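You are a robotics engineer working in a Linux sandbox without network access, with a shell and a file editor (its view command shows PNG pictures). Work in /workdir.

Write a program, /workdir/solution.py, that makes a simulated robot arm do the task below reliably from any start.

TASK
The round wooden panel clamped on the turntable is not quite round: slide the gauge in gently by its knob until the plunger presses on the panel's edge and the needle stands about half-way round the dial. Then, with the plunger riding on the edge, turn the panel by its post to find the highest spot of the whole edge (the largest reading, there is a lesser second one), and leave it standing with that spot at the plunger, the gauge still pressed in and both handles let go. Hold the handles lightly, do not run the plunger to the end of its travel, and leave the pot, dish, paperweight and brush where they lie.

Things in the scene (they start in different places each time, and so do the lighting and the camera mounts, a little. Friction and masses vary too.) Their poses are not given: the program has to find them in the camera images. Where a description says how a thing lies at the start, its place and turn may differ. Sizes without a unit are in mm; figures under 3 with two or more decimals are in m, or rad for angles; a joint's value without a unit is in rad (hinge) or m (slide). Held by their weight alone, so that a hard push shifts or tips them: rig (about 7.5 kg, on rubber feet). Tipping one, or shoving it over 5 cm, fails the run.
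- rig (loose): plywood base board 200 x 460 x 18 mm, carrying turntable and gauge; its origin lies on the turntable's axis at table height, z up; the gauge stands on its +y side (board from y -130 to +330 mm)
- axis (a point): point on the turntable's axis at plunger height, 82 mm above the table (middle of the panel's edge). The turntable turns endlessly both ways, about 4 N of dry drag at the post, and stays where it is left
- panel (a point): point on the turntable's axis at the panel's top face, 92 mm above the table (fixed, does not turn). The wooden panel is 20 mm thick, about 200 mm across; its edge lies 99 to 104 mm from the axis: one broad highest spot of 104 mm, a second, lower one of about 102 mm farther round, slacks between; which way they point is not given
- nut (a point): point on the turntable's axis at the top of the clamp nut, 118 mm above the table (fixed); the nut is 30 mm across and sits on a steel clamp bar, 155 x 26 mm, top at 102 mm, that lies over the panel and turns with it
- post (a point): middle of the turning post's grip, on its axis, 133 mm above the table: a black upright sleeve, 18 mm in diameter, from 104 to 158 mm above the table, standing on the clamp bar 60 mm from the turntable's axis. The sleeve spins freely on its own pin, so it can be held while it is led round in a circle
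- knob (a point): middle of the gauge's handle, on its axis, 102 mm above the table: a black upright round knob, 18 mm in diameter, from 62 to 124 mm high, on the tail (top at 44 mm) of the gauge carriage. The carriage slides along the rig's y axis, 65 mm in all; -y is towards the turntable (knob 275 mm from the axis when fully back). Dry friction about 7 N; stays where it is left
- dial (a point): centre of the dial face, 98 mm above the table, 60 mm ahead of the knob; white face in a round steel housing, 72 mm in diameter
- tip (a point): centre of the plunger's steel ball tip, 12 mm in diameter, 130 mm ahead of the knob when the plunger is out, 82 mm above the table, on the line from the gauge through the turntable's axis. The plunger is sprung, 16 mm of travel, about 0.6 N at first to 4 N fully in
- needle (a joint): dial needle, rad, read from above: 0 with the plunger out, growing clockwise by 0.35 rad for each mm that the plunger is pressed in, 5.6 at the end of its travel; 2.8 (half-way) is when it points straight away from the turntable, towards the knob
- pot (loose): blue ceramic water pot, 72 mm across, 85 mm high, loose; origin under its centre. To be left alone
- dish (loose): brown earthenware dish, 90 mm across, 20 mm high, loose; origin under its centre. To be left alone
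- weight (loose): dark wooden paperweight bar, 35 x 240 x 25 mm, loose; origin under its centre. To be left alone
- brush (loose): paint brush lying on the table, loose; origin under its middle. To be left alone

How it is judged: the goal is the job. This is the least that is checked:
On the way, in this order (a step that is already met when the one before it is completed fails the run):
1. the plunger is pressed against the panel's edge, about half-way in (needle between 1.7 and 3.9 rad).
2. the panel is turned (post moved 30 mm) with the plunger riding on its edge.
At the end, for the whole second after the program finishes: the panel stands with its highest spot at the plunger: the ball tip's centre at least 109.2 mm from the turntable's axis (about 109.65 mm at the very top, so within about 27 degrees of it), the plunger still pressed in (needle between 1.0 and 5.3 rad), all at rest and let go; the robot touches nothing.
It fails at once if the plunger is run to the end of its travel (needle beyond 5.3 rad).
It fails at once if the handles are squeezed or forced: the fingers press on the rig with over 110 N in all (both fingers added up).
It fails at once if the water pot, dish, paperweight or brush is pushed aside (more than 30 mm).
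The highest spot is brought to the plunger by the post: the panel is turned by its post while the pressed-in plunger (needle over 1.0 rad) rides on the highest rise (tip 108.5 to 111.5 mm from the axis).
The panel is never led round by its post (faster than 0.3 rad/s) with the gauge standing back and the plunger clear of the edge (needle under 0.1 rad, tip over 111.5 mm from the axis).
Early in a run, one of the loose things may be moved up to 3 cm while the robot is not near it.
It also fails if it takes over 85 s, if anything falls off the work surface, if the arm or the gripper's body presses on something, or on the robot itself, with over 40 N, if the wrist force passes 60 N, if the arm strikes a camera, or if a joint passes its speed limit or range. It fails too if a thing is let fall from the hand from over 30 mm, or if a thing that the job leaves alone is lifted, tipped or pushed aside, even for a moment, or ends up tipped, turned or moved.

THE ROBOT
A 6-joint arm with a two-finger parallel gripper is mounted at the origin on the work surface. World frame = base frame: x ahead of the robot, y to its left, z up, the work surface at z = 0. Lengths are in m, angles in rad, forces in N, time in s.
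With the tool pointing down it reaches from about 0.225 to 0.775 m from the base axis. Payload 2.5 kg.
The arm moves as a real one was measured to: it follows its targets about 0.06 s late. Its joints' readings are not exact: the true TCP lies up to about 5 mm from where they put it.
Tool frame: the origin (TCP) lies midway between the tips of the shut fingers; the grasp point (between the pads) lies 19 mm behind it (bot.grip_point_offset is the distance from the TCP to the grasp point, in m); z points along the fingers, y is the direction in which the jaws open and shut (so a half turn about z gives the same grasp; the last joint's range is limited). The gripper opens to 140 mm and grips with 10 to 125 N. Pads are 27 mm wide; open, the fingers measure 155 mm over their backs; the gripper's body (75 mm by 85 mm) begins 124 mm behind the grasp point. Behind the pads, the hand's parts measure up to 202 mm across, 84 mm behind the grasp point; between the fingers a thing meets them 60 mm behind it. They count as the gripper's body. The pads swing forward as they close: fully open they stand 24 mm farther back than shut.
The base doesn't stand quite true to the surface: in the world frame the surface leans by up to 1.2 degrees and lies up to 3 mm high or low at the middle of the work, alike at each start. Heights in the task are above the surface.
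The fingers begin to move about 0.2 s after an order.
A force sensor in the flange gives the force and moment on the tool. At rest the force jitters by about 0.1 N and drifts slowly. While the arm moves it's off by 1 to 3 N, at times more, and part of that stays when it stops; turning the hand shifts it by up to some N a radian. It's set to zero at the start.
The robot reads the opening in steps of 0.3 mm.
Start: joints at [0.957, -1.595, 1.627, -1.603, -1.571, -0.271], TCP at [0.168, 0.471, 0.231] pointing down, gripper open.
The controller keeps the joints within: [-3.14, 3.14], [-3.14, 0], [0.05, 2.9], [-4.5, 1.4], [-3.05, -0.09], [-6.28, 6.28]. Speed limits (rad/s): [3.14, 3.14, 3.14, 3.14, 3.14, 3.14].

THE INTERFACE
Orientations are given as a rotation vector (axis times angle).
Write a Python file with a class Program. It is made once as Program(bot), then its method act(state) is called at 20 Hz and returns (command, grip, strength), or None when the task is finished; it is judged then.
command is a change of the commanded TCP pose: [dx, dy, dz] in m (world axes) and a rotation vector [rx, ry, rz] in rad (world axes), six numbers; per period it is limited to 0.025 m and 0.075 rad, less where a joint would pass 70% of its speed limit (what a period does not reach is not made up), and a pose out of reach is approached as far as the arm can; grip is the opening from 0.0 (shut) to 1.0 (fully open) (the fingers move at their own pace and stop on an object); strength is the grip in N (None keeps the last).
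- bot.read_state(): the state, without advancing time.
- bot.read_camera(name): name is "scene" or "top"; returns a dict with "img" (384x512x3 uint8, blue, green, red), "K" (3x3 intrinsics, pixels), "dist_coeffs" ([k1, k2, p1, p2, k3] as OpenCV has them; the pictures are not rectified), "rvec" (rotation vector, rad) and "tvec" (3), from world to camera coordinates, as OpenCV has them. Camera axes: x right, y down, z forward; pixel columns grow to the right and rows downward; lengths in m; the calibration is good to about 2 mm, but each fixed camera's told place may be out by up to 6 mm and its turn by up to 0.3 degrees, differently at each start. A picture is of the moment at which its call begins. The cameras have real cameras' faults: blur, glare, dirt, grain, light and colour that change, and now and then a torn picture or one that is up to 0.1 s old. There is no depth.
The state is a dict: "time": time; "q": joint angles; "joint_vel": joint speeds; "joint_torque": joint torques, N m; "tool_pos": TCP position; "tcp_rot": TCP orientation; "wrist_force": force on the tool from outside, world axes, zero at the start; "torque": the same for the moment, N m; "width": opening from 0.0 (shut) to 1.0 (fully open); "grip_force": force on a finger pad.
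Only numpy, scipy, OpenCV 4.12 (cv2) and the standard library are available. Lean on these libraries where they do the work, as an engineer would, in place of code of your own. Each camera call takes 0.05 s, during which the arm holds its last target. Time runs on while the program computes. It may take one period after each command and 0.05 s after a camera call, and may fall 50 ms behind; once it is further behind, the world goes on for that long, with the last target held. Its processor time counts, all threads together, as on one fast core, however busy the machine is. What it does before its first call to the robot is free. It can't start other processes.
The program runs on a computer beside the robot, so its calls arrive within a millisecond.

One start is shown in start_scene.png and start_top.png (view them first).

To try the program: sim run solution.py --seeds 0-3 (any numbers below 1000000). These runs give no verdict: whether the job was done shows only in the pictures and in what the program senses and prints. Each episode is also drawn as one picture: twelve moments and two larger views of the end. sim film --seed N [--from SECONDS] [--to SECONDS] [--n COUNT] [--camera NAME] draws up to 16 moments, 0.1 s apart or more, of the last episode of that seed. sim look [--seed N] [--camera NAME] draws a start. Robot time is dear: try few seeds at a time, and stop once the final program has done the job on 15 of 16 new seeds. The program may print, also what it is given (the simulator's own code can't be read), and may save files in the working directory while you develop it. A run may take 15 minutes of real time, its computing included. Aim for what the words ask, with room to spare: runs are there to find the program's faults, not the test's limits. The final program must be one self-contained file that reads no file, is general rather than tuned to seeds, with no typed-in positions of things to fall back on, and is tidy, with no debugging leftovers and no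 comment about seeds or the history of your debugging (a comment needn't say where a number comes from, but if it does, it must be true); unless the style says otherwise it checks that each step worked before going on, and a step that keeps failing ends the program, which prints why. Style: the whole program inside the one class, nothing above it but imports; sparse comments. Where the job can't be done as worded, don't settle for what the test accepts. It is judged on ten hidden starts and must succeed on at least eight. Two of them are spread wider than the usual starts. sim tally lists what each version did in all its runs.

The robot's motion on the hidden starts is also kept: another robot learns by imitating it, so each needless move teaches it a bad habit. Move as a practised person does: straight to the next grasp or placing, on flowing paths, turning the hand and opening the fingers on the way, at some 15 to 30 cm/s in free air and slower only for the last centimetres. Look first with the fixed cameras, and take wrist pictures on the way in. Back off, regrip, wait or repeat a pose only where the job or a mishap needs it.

View /workdir/start_scene.png

View /workdir/start_top.png

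```bash
cd /workdir; ls -la; sim --help; sim run --help; sim look --help; sim film --help; nproc; python3 -c "import cv2,scipy,sys;print(cv2.__version__,scipy.__version__,sys.version)"
```

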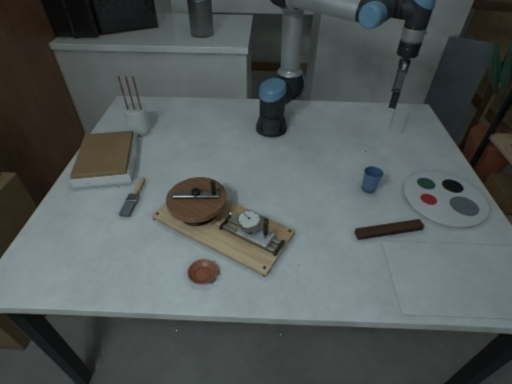

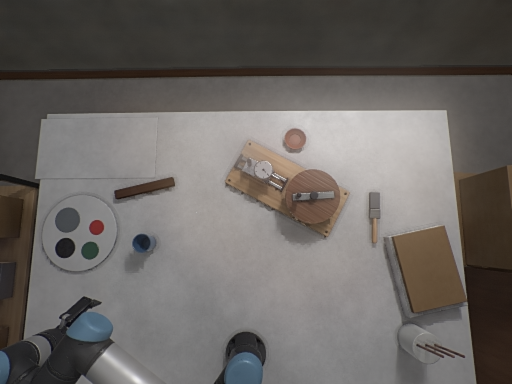

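```text
total 392
drwxr-xr-x  3 agent agent   4096 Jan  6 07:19 .
drwxr-xr-x 23 root  root    4096 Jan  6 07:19 ..
drwxr-xr-x  2 agent agent   4096 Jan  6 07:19 pics
-rw-r--r--  1 agent agent 189340 Jan  1  1970 start_scene.png
-rw-r--r--  1 agent agent 196294 Jan  1  1970 start_top.png
usage: sim [-h] {run,look,film,tally} ...

positional arguments:
  {run,look,film,tally}

options:
  -h, --help            show this help message and exit
usage: sim run [-h] [--seeds SEEDS] [--film] program

positional arguments:
  program

options:
  -h, --help     show this help message and exit
  --seeds SEEDS
  --film
usage: sim look [-h] [--seed SEED] [--camera CAMERA]

options:
  -h, --help       show this help message and exit
  --seed SEED
  --camera CAMERA
usage: sim film [-h] [--seed SEED] [--from START] [--to STOP] [--n N]
                [--camera CAMERA]

options:
  -h, --help       show this help message and exit
  --seed SEED
  --from START
  --to STOP
  --n N
  --camera CAMERA
4
4.12.0 1.16.1 3.13.15 (main, Aug  5 2026, 12:25:43) [GCC 15.3.0]
```

```bash
cd /workdir; mkdir -p data; cat > grab.py <<'E'
import numpy as np, pickle, time, os
class Program:
    def __init__(s,bot):
        s.bot=bot
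        d={n:[bot.read_camera(n) for _ in range(3)] for n in ("top","scene")}
        d['state']=bot.read_state()
        k=len(os.listdir('data'))
        pickle.dump(d,open(f'data/s{time.time_ns()}.pkl','wb'))
        print(d['state'], bot.grip_point_offset,[a for a in dir(bot) if a[0]!='_'])
        for n in("top","scene"): print({k:v for k,v in d[n][0].items() if k!='img'})
    def act(s,st): return None
E
time sim run grab.py --seeds 0-1; ls data pics
```

```text
seed 0: ran (1.6 s)
  peaks (forces smoothed over 0.04 s; joint_speed as a share of its limit): {'wrist_N': 0.02, 'joint_speed': 0.0}
  printed:
    {'time': 0.3, 'q': array([ 0.9567  , -1.5945  ,  1.6272  , -1.6035  , -1.5708  , -0.271296]), 'joint_vel': array([ 0.00097895,  0.00334063, -0.00156777,  0.00225524, -0.00100117,
           -0.00168692]), 'joint_torque': array([-2.30739755e-01, -2.22558461e+01, -2.37305542e+01, -2.66826538e+00,
           -4.49482233e-03, -3.70904914e-02]), 'tool_pos': array([0.16805954, 0.47091872, 0.23119886]), 'tcp_rot': array([2.56778255e+00, 1.80999536e+00, 7.37319901e-06]), 'wrist_force': array([-0.14612905, -0.0398699 , -0.04922598]), 'torque': array([-0.00515602,  0.00072878,  0.00665924]), 'grip_force': 0.0, 'width': 1.0001} 0.0188 ['MotionError', 'grip_point_offset', 'read_camera', 'read_state']
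    {'K': array([[313.136,   0.   , 255.148],
           [  0.   , 312.776, 190.724],
           [  0.   ,   0.   ,   1.   ]]), 'dist_coeffs': array([-0.05472,  0.0615 ,  0.0004 ,  0.00075, -0.02051]), 'rvec': array([ 2.14950689, -2.16381208,  0.155682  ]), 'tvec': array([-0.05781622,  0.59532883,  1.16404329])}
    {'K': array([[342.16533333,   0.        , 255.5       ],
           [  0.        , 342.16533333, 191.5       ],
           [  0.        ,   0.        ,   1.        ]]), 'dist_coeffs': array([-0.05,  0.06,  0.  ,  0.  ,  0.  ]), 'rvec': array([ 1.73224954,  1.78321139, -0.74949713]), 'tvec': array([ 0.06175365, -0.33074812,  1.65059143])}
seed 1: ran (1.6 s)
  peaks (forces smoothed over 0.04 s; joint_speed as a share of its limit): {'wrist_N': 0.02, 'joint_speed': 0.0}
  printed:
    {'time': 0.3, 'q': array([ 0.9567  , -1.5945  ,  1.627212, -1.603488, -1.570788, -0.271296]), 'joint_vel': array([ 0.00169539, -0.00059018, -0.00156029, -0.00109263, -0.00170727,
           -0.00044835]), 'joint_torque': array([ -0.21878892, -22.20879104, -23.7646693 ,  -2.59388783,
             0.0261196 ,  -0.0423343 ]), 'tool_pos': array([0.16805133, 0.47091423, 0.23119176]), 'tcp_rot': array([-2.56778354e+00, -1.80999606e+00,  3.44677750e-05]), 'wrist_force': array([-0.21041898, -0.13197618,  0.02107333]), 'torque': array([-0.00238951, -0.00749761, -0.00881249]), 'grip_force': 0.0, 'width': 1.0001} 0.0188 ['MotionError', 'grip_point_offset', 'read_camera', 'read_state']
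    {'K': array([[313.136,   0.   , 255.148],
           [  0.   , 312.776, 190.724],
           [  0.   ,   0.   ,   1.   ]]), 'dist_coeffs': array([-0.05472,  0.0615 ,  0.0004 ,  0.00075, -0.02051]), 'rvec': array([ 2.12847697, -2.17078087,  0.15990313]), 'tvec': array([-0.03515591,  0.59197793,  1.18234262])}
    {'K': array([[342.16533333,   0.        , 255.5       ],
           [  0.        , 342.16533333, 191.5       ],
           [  0.        ,   0.        ,   1.        ]]), 'dist_coeffs': array([-0.05,  0.06,  0.  ,  0.  ,  0.  ]), 'rvec': array([ 1.7454679 ,  1.73605598, -0.74803452]), 'tvec': array([ 0.03324716, -0.32974194,  1.63317237])}
2 run
data:
s1799219974274369226.pkl
s1799219974640919870.pkl

pics:

real	0m6.416s
user	0m0.055s
sys	0m0.000s
```

```bash
cd /workdir; sed -i '/print/d' grab.py; sim run grab.py --seeds 2-15 | tail -3; cat > v.py <<'E'
import pickle,glob,cv2,numpy as np
fs=sorted(glob.glob('data/s*.pkl'))
D=[pickle.load(open(f,'rb')) for f in fs]
for n in('top','scene'):
    ims=[d[n][0]['img'][80:330,90:430] for d in D]
    cv2.imwrite(f'all_{n}.png',np.vstack([np.hstack(ims[i*4:i*4+4]) for i in range(4)]))
for d in D[:4]:
  for n in('top','scene'):
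    c=d[n][0];R=cv2.Rodrigues(c['rvec'])[0];print(n,-R.T@c['tvec'])
E
python3 v.py
```

View /workdir/all_top.png

View /workdir/all_scene.png

```text
seed 15: ran (1.6 s)
  peaks (forces smoothed over 0.04 s; joint_speed as a share of its limit): {'wrist_N': 0.02, 'joint_speed': 0.0}
14 run
top [ 0.41666216 -0.03838254  1.2548017 ]
scene [ 1.41322501 -0.04075826  0.88216832]
top [ 0.43400275 -0.04911731  1.23368757]
scene [ 1.41073208 -0.01904984  0.92039776]
top [ 0.44116931 -0.03817838  1.26082797]
scene [ 1.4291623  -0.0284336   0.90736871]
top [ 0.42813234 -0.02138724  1.25989069]
scene [ 1.42992798 -0.01300316  0.90596903]
```

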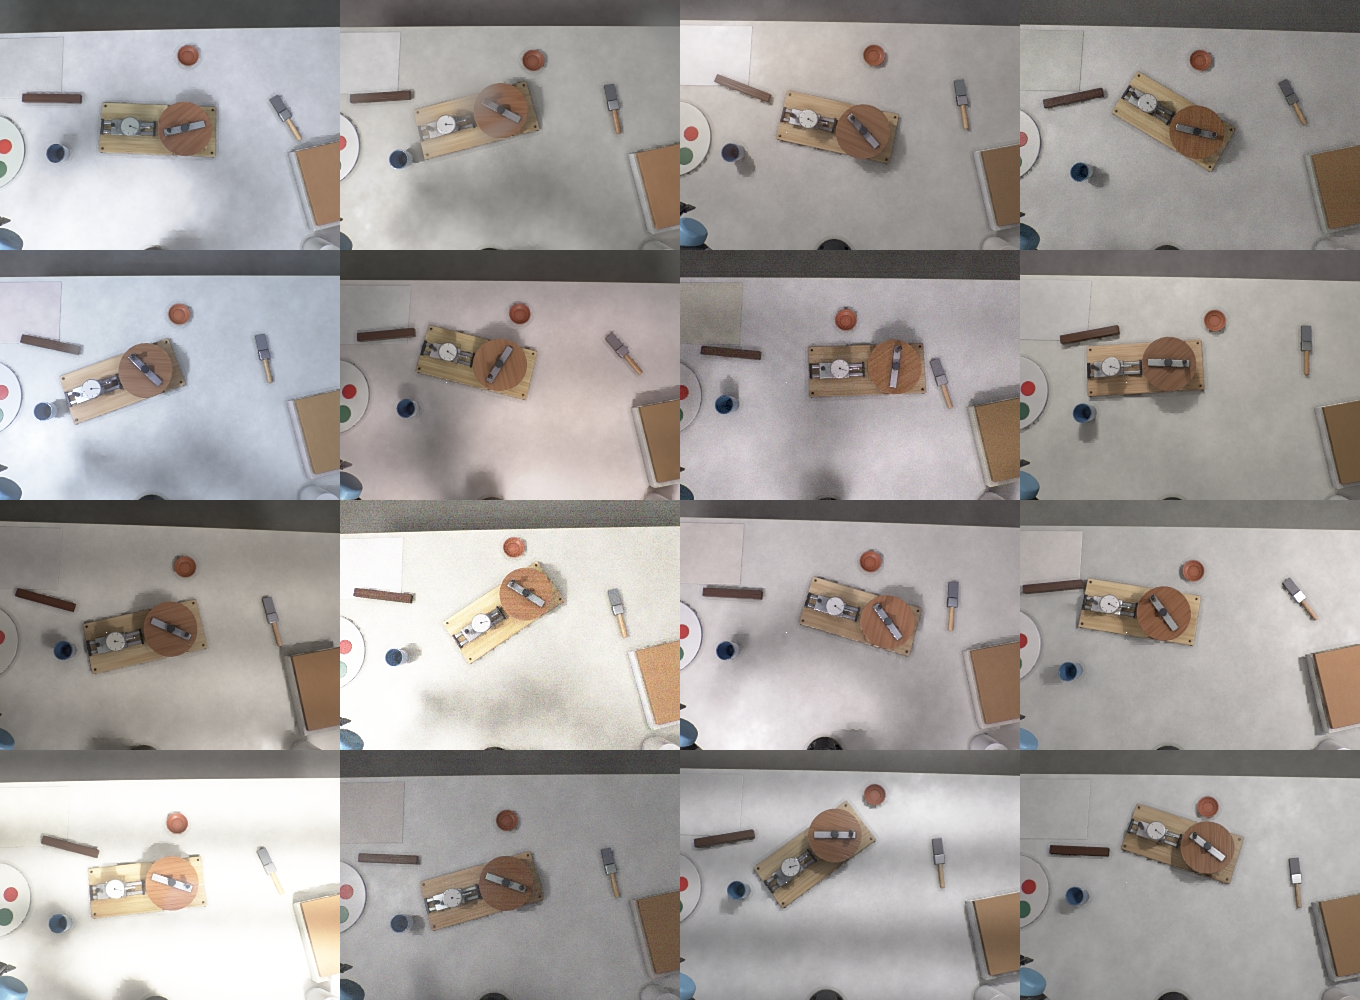

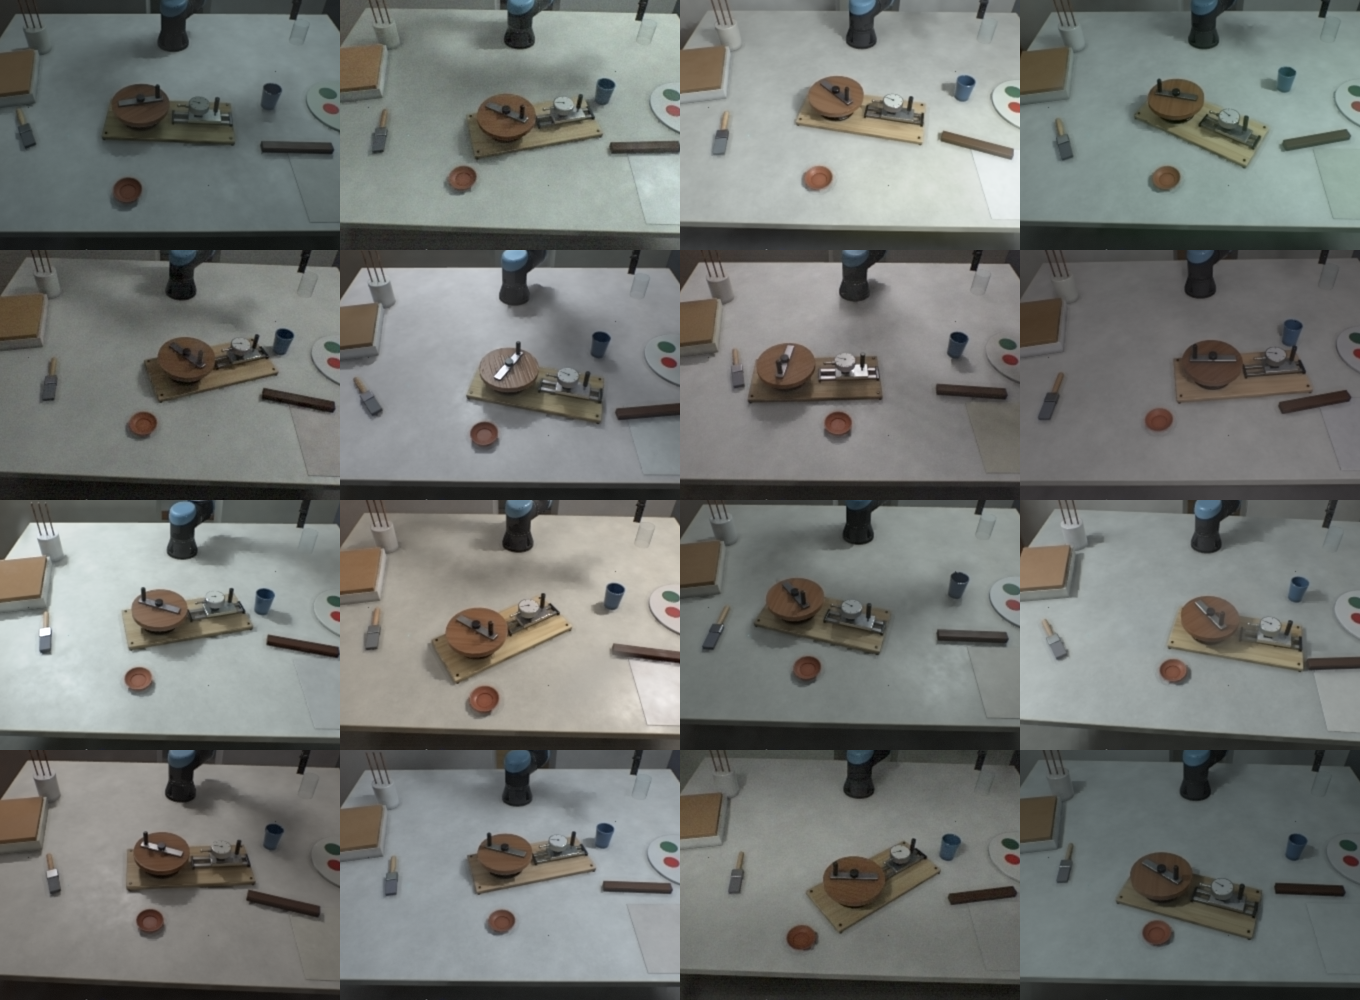

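```bash
cd /workdir; cat > v2.py <<'E'
import pickle,glob,cv2,numpy as np
fs=sorted(glob.glob('data/s*.pkl'))
D=[pickle.load(open(f,'rb')) for f in fs]
ct={0:(160,128),9:(160,112),12:(150,135),14:(135,105)}
cs={0:(170,112),9:(160,135),12:(190,115),14:(195,125)}
rows=[]
for i in ct:
    r=[]
    for n,c in(('top',ct[i]),('scene',cs[i])):
        im=D[i][n][0]['img'][80:330,90:430][c[1]-40:c[1]+40,c[0]-70:c[0]+70]
        r.append(cv2.resize(im,None,fx=6,fy=6,interpolation=cv2.INTER_CUBIC))
    rows.append(np.hstack(r))
cv2.imwrite('z.png',np.vstack(rows))
E
python3 v2.py
```

View /workdir/z.png

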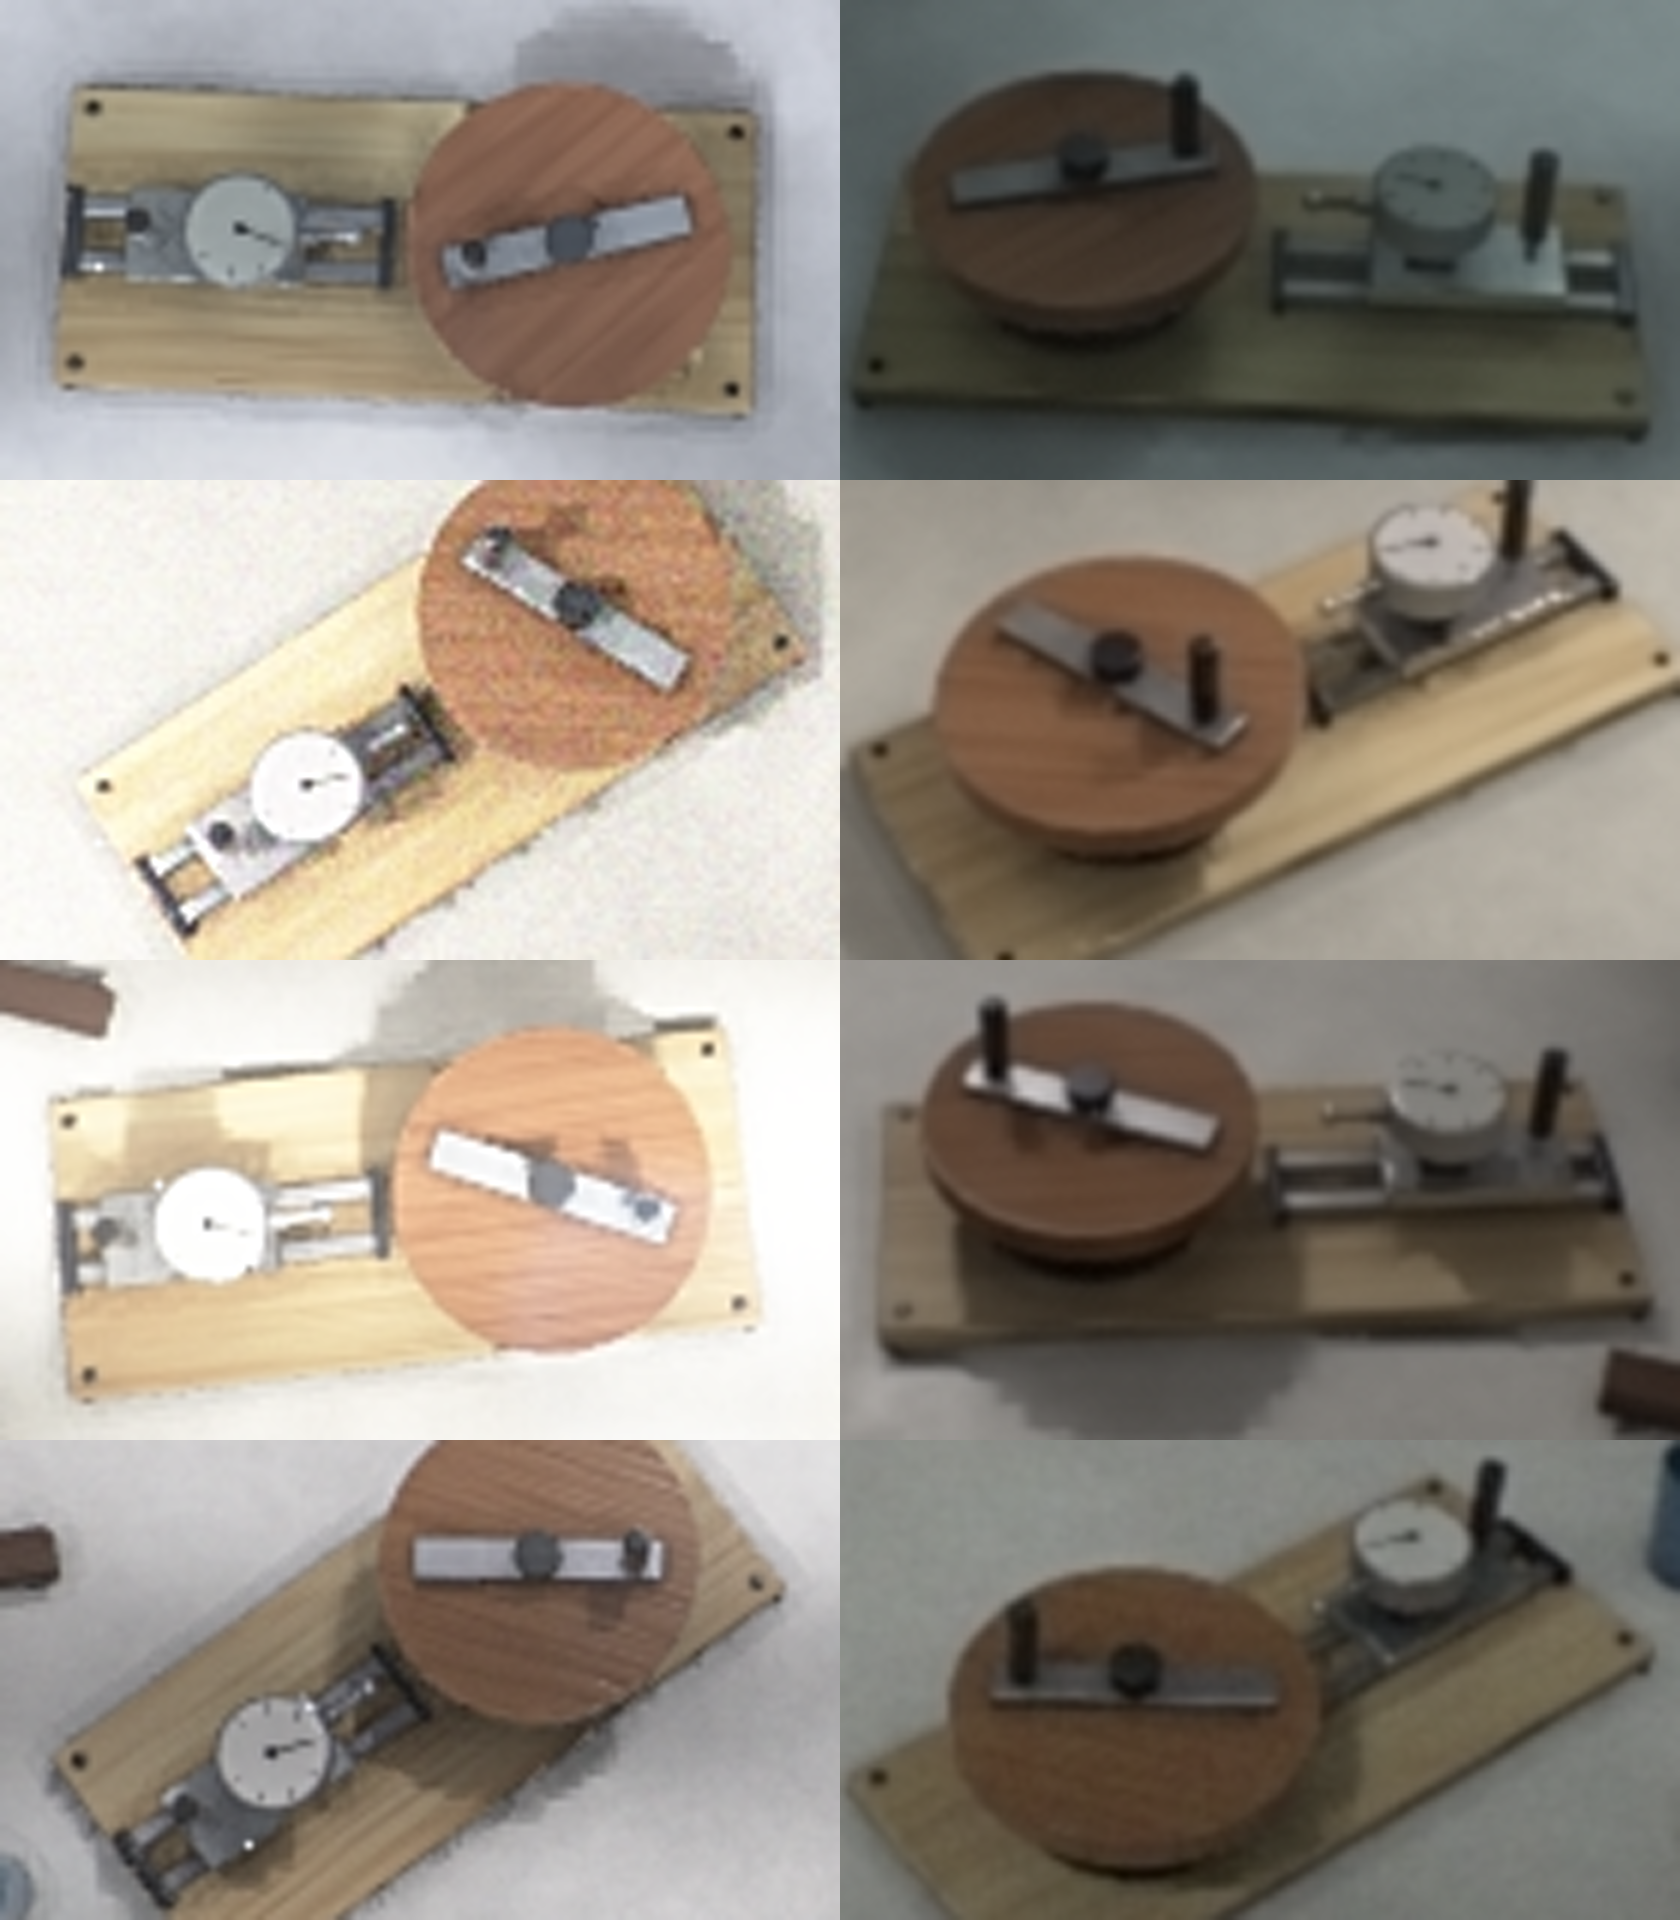

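```bash
cd /workdir; cat > p0.py <<'E'
import pickle,glob,cv2,numpy as np
fs=sorted(glob.glob('data/s*.pkl'))
D=[pickle.load(open(f,'rb')) for f in fs]
def proj(c,P):
    p=cv2.projectPoints(P.reshape(-1,3),c['rvec'],c['tvec'],c['K'],c['dist_coeffs'])[0]
    return p.reshape(P.shape[:-1]+(2,)).astype(np.float32)
X,Y=np.meshgrid(np.arange(.25,.85,.004),np.arange(-.5,.4,.004),indexing='ij')
P=np.dstack([X,Y,X*0+.092])
for n in('top','scene'):
  o=[]
  for d in D:
    c=d[n][0];im=cv2.remap(c['img'],proj(c,P),None,cv2.INTER_LINEAR).astype(np.float32)
    w=np.median(im.reshape(-1,3),0);L=np.log(im/w+.05)
    a=L[...,2]-L[...,1];b=L[...,1]-L[...,0]
    o.append(np.clip(np.hstack([a,b])*300+60,0,255).astype(np.uint8))
  cv2.imwrite(f'c_{n}.png',np.vstack([np.hstack(o[i*4:i*4+4]) for i in range(4)]))
cv2.imwrite('c.png',np.vstack([cv2.imread('c_top.png'),cv2.imread('c_scene.png')]))
for d in D:
  for n in('top','scene'):
    g=[cv2.cvtColor(c['img'],6).astype(np.float32) for c in d[n]]
    print(np.round([cv2.phaseCorrelate(g[0],h)[0] for h in g[1:]],2).ravel(),np.round([h.mean() for h in g]),np.std(g[0]-g[1]).round(1),end=' | ')
  print()
E
python3 p0.py
```

View /workdir/c.png

```text
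[-0.  0. -0. -0.] [149. 149. 149.] 0.6 | [-0.01 -0.    0.   -0.  ] [66. 97. 86.] 14.2 | 
[-0.  0. -0.  0.] [126. 126. 126.] 0.5 | [ 0.02 -0.    0.01  0.01] [103. 102. 102.] 14.5 | 
[ 0.   -0.   -0.01 -0.  ] [117. 117. 117.] 1.6 | [ 0.03  0.    0.01 -0.01] [127. 159.  99.] 11.4 | 
[ 0.03  0.02 -0.01  0.02] [106. 106. 106.] 5.7 | [ 0.   -0.    0.01  0.01] [ 91.  90. 161.] 3.0 | 
[-0. -0. -0. -0.] [144. 144. 144.] 0.5 | [-0.   -0.   -0.   -0.01] [ 76. 100.  94.] 12.8 | 
[-0.    0.   -0.01  0.  ] [116. 117. 117.] 6.0 | [-0.   -0.01 -0.01 -0.  ] [91. 67. 90.] 12.9 | 
[-0.01  0.01  0.01  0.  ] [124. 123. 123.] 7.4 | [-0.    0.02 -0.   -0.  ] [ 84.  96. 104.] 5.7 | 
[ 0. -0.  0. -0.] [116. 116. 116.] 1.0 | [ 0.   -0.    0.   -0.01] [74. 98. 74.] 8.8 | 
[ 0.    0.    0.01 -0.  ] [101. 100. 102.] 7.9 | [ 0.02  0.01 -0.   -0.  ] [111.  82. 116.] 14.5 | 
[-0.    0.01  0.02  0.02] [173. 173. 173.] 9.0 | [-0.    0.    0.01  0.01] [107.  98. 120.] 4.4 | 
[ 0. -0.  0. -0.] [133. 133. 133.] 1.6 | [ 0.01  0.01  0.   -0.01] [ 79. 133.  88.] 22.8 | 
[ 0.  0.  0. -0.] [132. 132. 132.] 1.7 | [-0.   -0.01  0.   -0.01] [100. 100. 100.] 1.5 | 
[ 0.01 -0.02  0.01 -0.01] [190. 192. 189.] 21.4 | [-0.    0.    0.01  0.  ] [77. 73. 77.] 2.3 | 
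[ 0.01 -0.   -0.   -0.01] [107. 107. 107.] 5.2 | [-0.01 -0.01 -0.01  0.  ] [ 95.  95. 115.] 1.0 | 
[-0. -0. -0.  0.] [120. 122. 120.] 18.3 | [0. 0. 0. 0.] [ 76.  97. 102.] 23.0 | 
[-0.   -0.   -0.   -0.01] [116. 116. 116.] 1.2 | [0.   0.   0.01 0.01] [ 66. 113.  75.] 18.9 |
```

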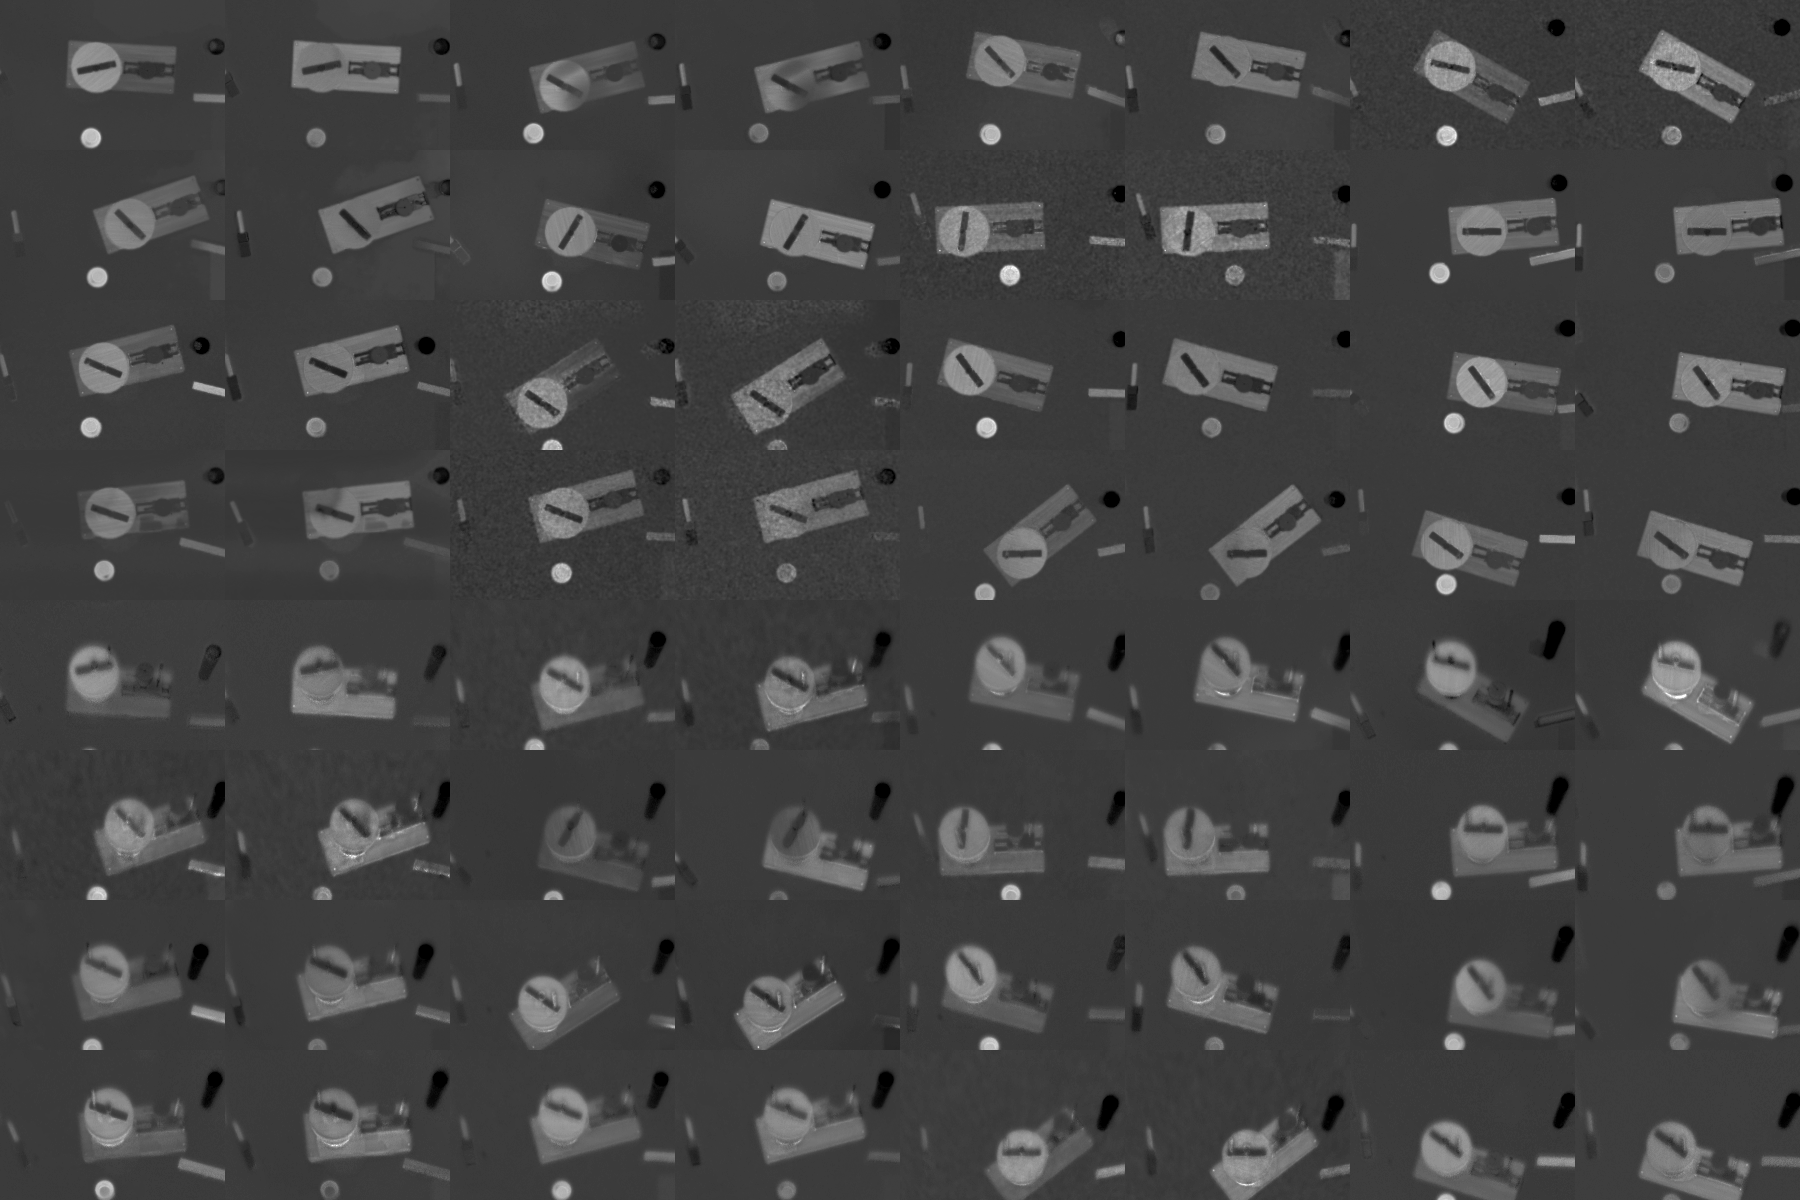

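```bash
cd /workdir; cat > per.py <<'E'
import cv2, numpy as np
from scipy.optimize import minimize
class P:
    @staticmethod
    def unit(a):
        return np.stack([np.cos(a), np.sin(a)], -1)
    @staticmethod
    def wrap(a):
        return (a + np.pi) % (2 * np.pi) - np.pi
    @staticmethod
    def sample(cam, img, xy, z):
        pts = np.dstack([xy.reshape(1, -1, 2), np.broadcast_to(z, xy.shape[:-1]).reshape(1, -1)])
        px = cv2.projectPoints(pts, cam["rvec"], cam["tvec"], cam["K"], cam["dist_coeffs"])[0]
        px = px.reshape(-1, xy.shape[-2], 2).astype(np.float32)
        return cv2.remap(img, px, None, cv2.INTER_LINEAR, borderMode=cv2.BORDER_REPLICATE)
    @staticmethod
    def grid(xs, ys):
        return np.dstack(np.meshgrid(xs, ys, indexing="ij"))
    def prep(self, cam):
        img = cv2.GaussianBlur(cam["img"].astype(np.float32), (0, 0), 0.7)
        log = np.log(img / np.median(img[130:300:4, 100:400:4], axis=(0, 1)).astype(np.float32) + 0.08)
        cam["wood"] = log[..., 2] - log[..., 0]
        cam["red"] = log[..., 2] - log[..., 1]
        cam["light"] = log.mean(2)
        cam["eye"] = -cv2.Rodrigues(cam["rvec"])[0].T @ cam["tvec"]
        return cam
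    def search(self, cam):
        step = 0.008
        area = self.grid(np.arange(0, 1.1, step), np.arange(-0.75, 0.75, step))
        wood = np.clip(self.sample(cam, cv2.blur(cam["wood"], (3, 3)), area, 0.05), 0, 0.6)
        ticks = np.arange(-34, 35) * step
        local = self.grid(ticks, ticks)
        best = (-1,)
        for yaw in np.radians(np.arange(0, 360, 5)):
            ex, ey = self.unit(yaw), self.unit(yaw + np.pi / 2)
            x, y = np.abs(local @ ex), local @ ey + 0.1
            shape = (x < 0.1) & (y > -0.13) & (y < 0.33) & ~((x < 0.032) & (y > 0.115))
            _, score, _, (j, i) = cv2.minMaxLoc(cv2.matchTemplate(wood, shape.astype(np.float32), cv2.TM_CCOEFF_NORMED))
            if score > best[0]:
                best = (score, *(area[i + 34, j + 34] - 0.1 * ey), self.wrap(yaw))
        return np.array(best[1:]), best[0]
    def edge(self, cam, key, rim, normal, low, high, gap):
        z = np.where(np.sum((cam["eye"][:2] - rim) * normal, 1) > 0, low, high)
        inner, outer = self.sample(cam, cam[key], np.stack([rim - gap * normal, rim + gap * normal]), z)
        return inner - outer
    def box(self, centre, angle, a, b, na, nb):
        u, v = self.unit(angle), self.unit(angle + np.pi / 2)
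        rim, normal = [], []
        for along, out, half, far, n in ((u, v, a, b, na), (v, u, b, a, nb)):
            for sign in (1, -1):
                rim.append(centre + sign * far * out + np.linspace(-.9*half, .9*half, n)[:, None] * along)
                normal.append(np.tile(sign * out, (n, 1)))
        return np.vstack(rim), np.vstack(normal)
    BZ=(0.003,0.021)
    def score(self, cam, p, gap):
        c, yaw, bar = p[:2], p[2], p[3]
        ring = self.unit(np.linspace(0, 2 * np.pi, 48, endpoint=False))
        s = [self.edge(cam, "red", c + 0.1012 * ring, ring, 0.072, 0.092, gap),
             self.edge(cam, "wood", *self.box(c + 0.1 * self.unit(yaw + np.pi / 2), yaw, 0.1, 0.23, 10, 24), *self.BZ, gap),
             -self.edge(cam, "wood", *self.box(c, bar, 0.0775, 0.013, 20, 6), 0.092, 0.102, gap)]
        return [np.mean(np.tanh(e / 0.6)) for e in s]
    def fit(self, cam, pose):
        c, yaw = pose[:2], pose[2]
        angles = np.radians(np.arange(0, 180, 4))
        line = c + self.unit(angles)[:, None] * np.linspace(-0.075, 0.075, 31)[:, None]
        bar = angles[np.argmin(self.sample(cam, cam["wood"], line, 0.102).mean(1))]
        p = np.array([*c, yaw, bar])
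        scale = np.array([1, 1, 5, 15])
        n=0
        for gap in (0.009, 0.004):
            r = minimize(lambda d: -sum(self.score(cam, p + d * scale, gap)), np.zeros(4), method="Nelder-Mead",
                         options=dict(initial_simplex=gap * np.vstack([np.zeros(4), np.eye(4)]), xatol=gap / 15, fatol=1, maxfev=150))
            p = p + r.x * scale; n+=r.nfev
        return p, self.score(cam, p, gap), n
E
cat > t1.py <<'E'
import pickle,glob,cv2,numpy as np,time
from per import P
np.set_printoptions(precision=2,suppress=True,linewidth=200)
cv2.setNumThreads(1)
D=[pickle.load(open(f,'rb')) for f in sorted(glob.glob('data/s*.pkl'))]
s=P();out=[];res=[]
for d in D:
    t=time.time();T=s.prep(d['top'][0]);S=s.prep(d['scene'][0]);t0=time.time()
    p,sc=s.search(T);t1=time.time()
    a,sa,n=s.fit(T,p);b,sb,m=s.fit(S,a);t2=time.time()
    k=np.array([1e3,1e3,57.3,57.3])
    print(round(sc,2),a*k,(b-a)*k,np.array(sa),np.array(sb),n,m,np.array([t0-t,t1-t0,t2-t1]))
    res.append((a,b))
    for c,q in((T,a),(S,b)):
        g=s.grid(np.arange(-.06,.06,.001),np.arange(-.12,.33,.001))
        xy=q[:2]+g[...,:1]*s.unit(q[2])+g[...,1:]*s.unit(q[2]+np.pi/2)
        im=s.sample(c,c['img'],xy,.098);im[60,::4]=(0,0,255);im[::4,120]=(0,0,255);out.append(im)
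pickle.dump(res,open('res.pkl','wb'))
cv2.imwrite('o.png',np.vstack([np.hstack(out[i*4:i*4+4]) for i in range(8)]))
E
python3 t1.py
```

View /workdir/o.png

```text
0.85 [ 518.1  -115.3    -3.24  101.77] [ 5.64 -8.02 -0.86 -1.4 ] [0.21 0.28 0.49] [0.09 0.12 0.22] 112 142 [0.02 0.07 0.16]
0.7 [591.13 -44.52  14.6   62.02] [-17.22   3.17  -0.68  -0.83] [0.14 0.21 0.3 ] [0.13 0.12 0.28] 109 138 [0.02 0.08 0.2 ]
0.85 [ 493.95 -102.28  -10.71   43.21] [-1.07  6.22 -1.56  1.53] [0.16 0.27 0.45] [0.09 0.13 0.18] 117 108 [0.02 0.07 0.18]
0.8 [ 514.01 -101.27  -29.3    76.96] [-10.76   3.66  -1.32   1.13] [0.22 0.3  0.55] [0.1  0.12 0.21] 101 128 [0.02 0.08 0.17]
0.76 [545.02  17.57  19.07  45.56] [-2.93 -0.96 -0.15 -0.35] [0.14 0.23 0.41] [0.09 0.14 0.22] 98 124 [0.02 0.06 0.13]
0.77 [575.41 -19.77 -13.15 148.72] [-5.36 -0.68 -0.56  0.78] [0.17 0.26 0.52] [0.06 0.12 0.13] 119 126 [0.02 0.05 0.13]
0.79 [ 572.93 -247.29    3.07  172.83] [ 1.57  1.32 -0.66  0.52] [0.19 0.31 0.53] [0.11 0.14 0.21] 134 114 [0.02 0.06 0.18]
0.8 [572.99  25.04   5.52  89.66] [-3.5   4.13 -1.04 -1.48] [0.14 0.27 0.48] [0.09 0.1  0.22] 93 106 [0.02 0.08 0.16]
0.81 [519.11 -87.97  14.2   67.44] [ 4.52  2.62 -1.27 -0.01] [0.19 0.27 0.52] [0.08 0.11 0.22] 101 107 [0.02 0.08 0.17]
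0.73 [ 660.27 -132.58   32.56   55.06] [-11.18   3.2   -0.61   1.02] [0.19 0.21 0.49] [0.12 0.15 0.29] 115 127 [0.02 0.04 0.12]
0.77 [ 528.97 -222.58  -15.03   37.16] [-0.64  5.86 -1.19  0.05] [0.19 0.26 0.55] [0.11 0.12 0.25] 115 128 [0.02 0.05 0.13]
0.79 [577.63  24.61  -8.73  36.58] [ 8.14 -2.78 -0.23  0.83] [0.24 0.29 0.55] [0.1  0.13 0.2 ] 97 111 [0.02 0.06 0.15]
0.75 [501.09 -62.19   5.95  71.76] [-2.14 -4.79 -1.59  0.48] [0.16 0.2  0.36] [0.11 0.11 0.3 ] 96 115 [0.02 0.06 0.15]
0.84 [501.84 -48.33  15.24  69.65] [-8.92  0.98 -0.92  0.48] [0.16 0.28 0.44] [0.09 0.12 0.21] 108 157 [0.02 0.06 0.18]
0.79 [661.79 -13.66  38.26  91.1 ] [-0.27 -1.38 -0.49 -2.28] [0.14 0.24 0.4 ] [0.1  0.15 0.31] 114 114 [0.02 0.06 0.15]
0.77 [ 628.08 -116.63  -16.75   53.38] [ 0.69  0.86 -0.96  0.03] [0.15 0.26 0.46] [0.11 0.14 0.26] 113 111 [0.02 0.06 0.12]
```

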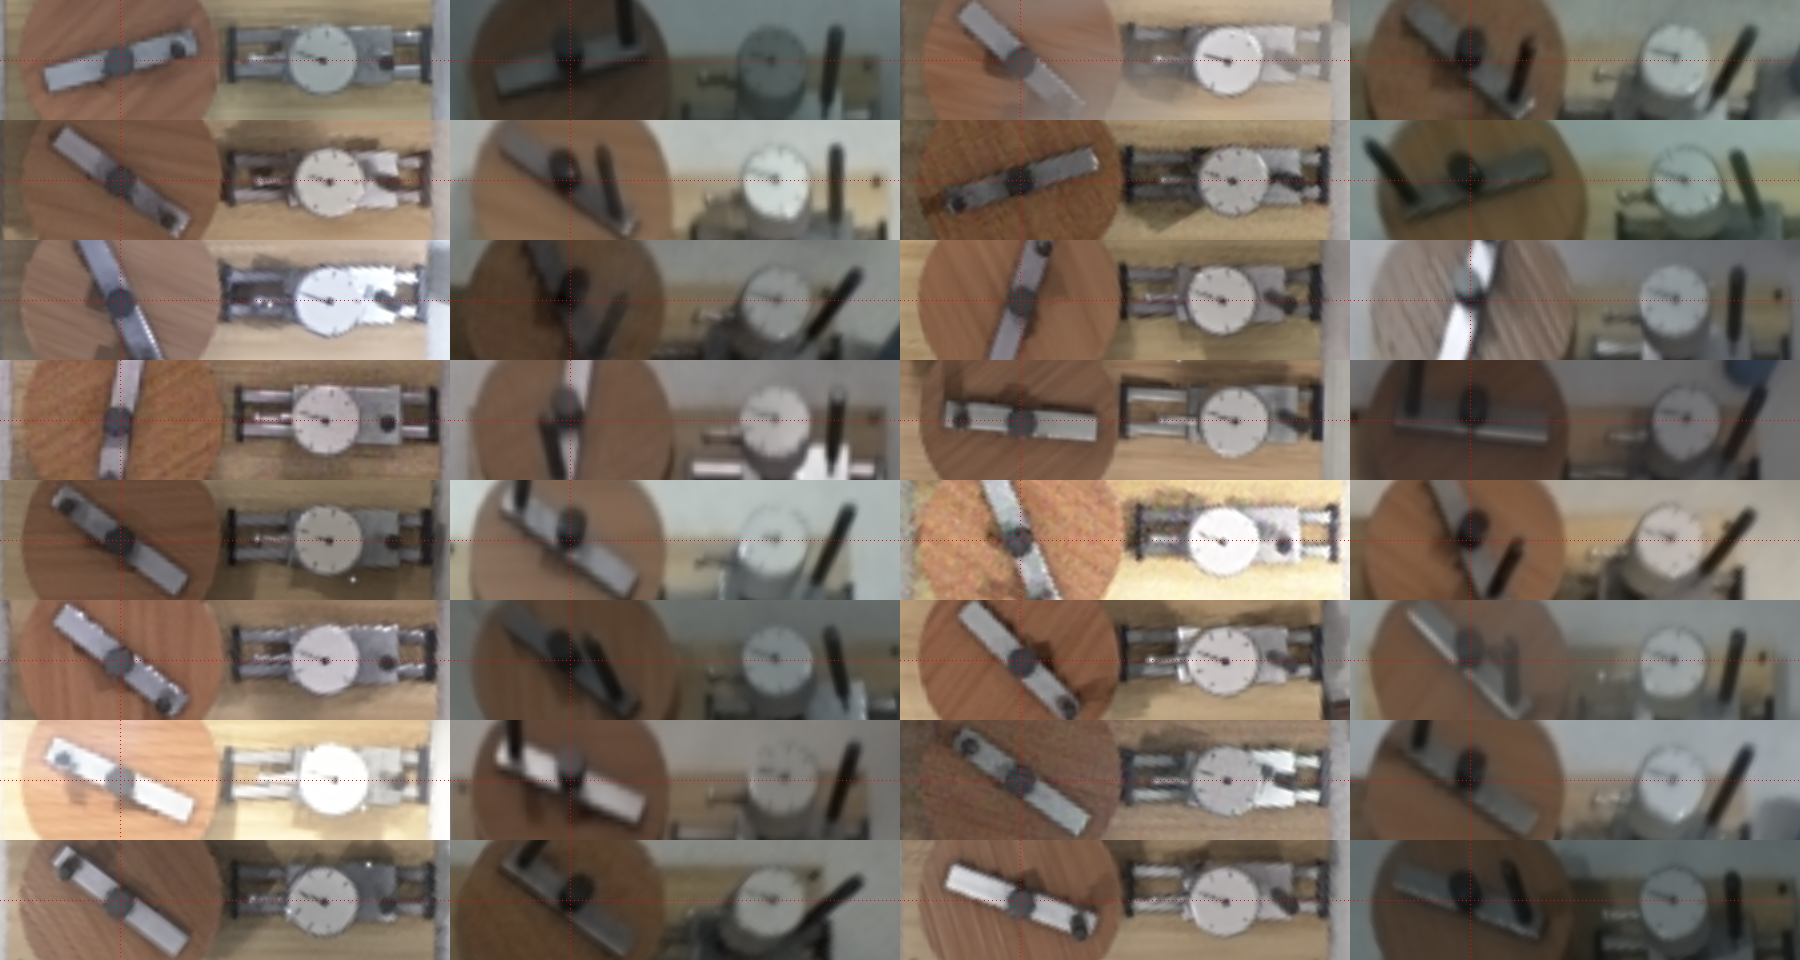

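```bash
cd /workdir; cat >> per.py <<'E'
    def find_dial(self, cam, guess, yaw, reach):
        ticks = np.arange(-42 - reach, 43 + reach) * 0.001
        area = guess + self.grid(ticks, ticks)
        patch = self.sample(cam, cam["grey"], area, 0.098)
        r = np.linalg.norm(self.grid(np.arange(-42, 43), np.arange(-42, 43)), axis=2)
        face = ((r < 33.5) & (r > 4)).astype(np.float32)
        match = cv2.matchTemplate(patch, cv2.GaussianBlur(face,(0,0),1.5), cv2.TM_CCOEFF_NORMED, mask=(r < 40).astype(np.float32))
        _, score, _, (j, i) = cv2.minMaxLoc(match)
        rough = area[i + 42, j + 42]
        spot = cv2.GaussianBlur(patch, (0, 0), 6) - cv2.GaussianBlur(patch, (0, 0), 2)
        near = spot[i + 37:i + 48, j + 37:j + 48]
        w = np.maximum(near - 0.75 * near.max(), 0) + 1e-9
        hub = np.tensordot(w, area[i + 37:i + 48, j + 37:j + 48], 2) / w.sum()
        return rough, hub, score
    def needle(self, cam, hub, yaw):
        angles = np.radians(np.arange(0, 360, 2))
        radii = np.arange(0.009, 0.0235, 0.001)
        rays = hub + self.unit(yaw + np.pi / 2 + 2.8 - angles)[:, None] * radii[:, None]
        polar = self.sample(cam, cam["grey"], rays, 0.098)
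        from scipy.ndimage import gaussian_filter1d, grey_closing
        level = np.median(polar)
        prof = gaussian_filter1d(polar.mean(1), 1.5, mode="wrap")
        dip = (grey_closing(prof, 35, mode="wrap") - prof) / level
        k = np.argmax(dip)
        off = self.wrap(angles - angles[k])
        w = np.maximum(dip - 0.5 * dip[k], 0) * (np.abs(off) < 0.4)
        return angles[k] + w @ off / w.sum(), dip[k], dip[np.abs(off) > 0.6].max(), polar.min()/level
    def post_side(self, cam, p):
        ends = p[:2] + 0.06 * self.unit(p[3] + np.array([0, np.pi]))
        z = np.linspace(0.115, 0.155, 9)
        l = self.sample(cam, cam["light"], np.repeat(ends[:, None], 9, 1), z).mean(1)
        return l[1] - l[0]
E
sed -i 's/        cam\["light"\] = log.mean(2)/&\n        cam["grey"] = cam["img"].mean(2, dtype=np.float32)/' per.py
cat > t2.py <<'E'
import pickle,glob,cv2,numpy as np,time
from per import P
np.set_printoptions(precision=2,suppress=True,linewidth=200)
D=[pickle.load(open(f,'rb')) for f in sorted(glob.glob('data/s*.pkl'))]
s=P();res=pickle.load(open('res.pkl','rb'))
for d,r in zip(D,res):
  for n,p in zip(('top','scene'),r):
    c=s.prep(d[n][0]);ex,ey=s.unit(p[2]),s.unit(p[2]+np.pi/2);R=np.array([ex,ey])
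    t=time.time();a,h,sc=s.find_dial(c,p[:2]+.2*ey,p[2],22);t=time.time()-t
    nd=np.array(s.needle(c,h,p[2]));nd[0]=s.wrap(nd[0])
    print(R@(a-p[:2])*1e3,R@(h-p[:2])*1e3,'%.2f'%sc,nd,'%.2f %.3f'%(s.post_side(c,p),t),end=' | ')
  print()
E
python3 t2.py
```

```text
[ -1.17 202.94] [  0.17 201.91] 0.89 [-0.02  0.22  0.    0.67] 0.70 0.021 | [  9.83 202.71] [  4.91 201.43] 0.36 [0.27 0.1  0.01 0.77] 0.54 0.012 | 
[  0.08 208.25] [  1.3 207. ] 0.86 [-0.04  0.32  0.01  0.6 ] 0.12 0.013 | [ -1.23 207.52] [ -3.84 205.04] 0.83 [-0.05  0.2   0.01  0.72] 0.91 0.012 | 
[  3.24 209.77] [  1.78 209.04] 0.85 [-0.03  0.2   0.    0.64] 0.77 0.014 | [  2.63 206.71] [ -0.94 204.7 ] 0.76 [0.03 0.14 0.   0.79] 0.74 0.013 | 
[ -0.26 214.76] [  0.96 212.16] 0.82 [-0.01  0.19  0.02  0.63] -0.67 0.013 | [  2.84 216.79] [ -0.12 213.8 ] 0.72 [0.01 0.17 0.01 0.76] -0.69 0.014 | 
[  1.05 209.16] [  1.21 208.79] 0.72 [-0.07  0.24  0.    0.69] 0.54 0.014 | [  1.65 207.89] [ -0.73 206.63] 0.80 [-0.07  0.15  0.02  0.77] 0.64 0.014 | 
[ -0.23 200.97] [  0.68 202.07] 0.95 [0.01 0.21 0.   0.64] 0.65 0.013 | [ -1.68 202.68] [ -1.9  205.16] 0.89 [-0.01  0.16  0.01  0.76] 1.01 0.010 | 
[ -0.73 205.05] [  0.7  204.98] 0.90 [0.03 0.23 0.01 0.62] -0.86 0.010 | [ -0.79 205.04] [ -1.67 204.73] 0.87 [-0.    0.14  0.    0.75] -1.11 0.011 | 
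[  2.34 213.84] [  1.09 214.74] 0.85 [-0.01  0.26  0.01  0.59] -0.95 0.012 | [  1.25 215.95] [ -2.1  216.36] 0.84 [0.02 0.16 0.01 0.76] -0.56 0.012 | 
[ -1.19 207.52] [  0.5  208.72] 0.91 [-0.06  0.1   0.01  0.6 ] -0.83 0.012 | [  0.67 202.92] [ -1.34 205.18] 0.62 [-0.17  0.05  0.01  0.78] -0.68 0.011 | 
[  1.31 203.91] [  1.77 201.53] 0.84 [0.02 0.15 0.01 0.71] 0.60 0.010 | [  0.53 200.85] [ -2.51 199.96] 0.81 [-0.02  0.12  0.01  0.77] 1.07 0.011 | 
[ -0.33 205.09] [  0.63 204.41] 0.93 [0.01 0.2  0.   0.69] 0.76 0.012 | [ -0.99 207.  ] [ -2.66 204.51] 0.88 [-0.03  0.15  0.02  0.8 ] 1.04 0.011 | 
[  1.52 203.27] [  1.29 204.71] 0.86 [0.01 0.27 0.01 0.6 ] 0.90 0.011 | [  2.81 201.45] [ -0.38 203.24] 0.83 [-0.02  0.15  0.02  0.74] 0.50 0.010 | 
[ -1.64 213.24] [ -0.35 214.62] 0.91 [-0.01  0.05  0.    0.89] -0.40 0.010 | [ -0.08 212.04] [ -3.51 214.5 ] 0.59 [-0.02  0.13  0.01  0.77] -0.73 0.011 | 
[  0.87 207.02] [  0.73 206.73] 0.65 [0.06 0.14 0.01 0.63] -0.90 0.011 | [  3.9  203.13] [ -0.07 202.35] 0.77 [0.12 0.14 0.   0.79] -0.66 0.013 | 
[  1.07 202.97] [  1.6  203.64] 0.89 [0.02 0.26 0.01 0.58] -0.72 0.013 | [  1.4  200.18] [ -0.37 202.16] 0.87 [0.03 0.13 0.02 0.73] -0.63 0.010 | 
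[  2.01 203.74] [  1.72 205.42] 0.88 [0.01 0.23 0.01 0.66] 1.16 0.009 | [  3.51 202.17] [ -0.42 202.48] 0.85 [-0.    0.18  0.    0.75] 1.00 0.014 |
```

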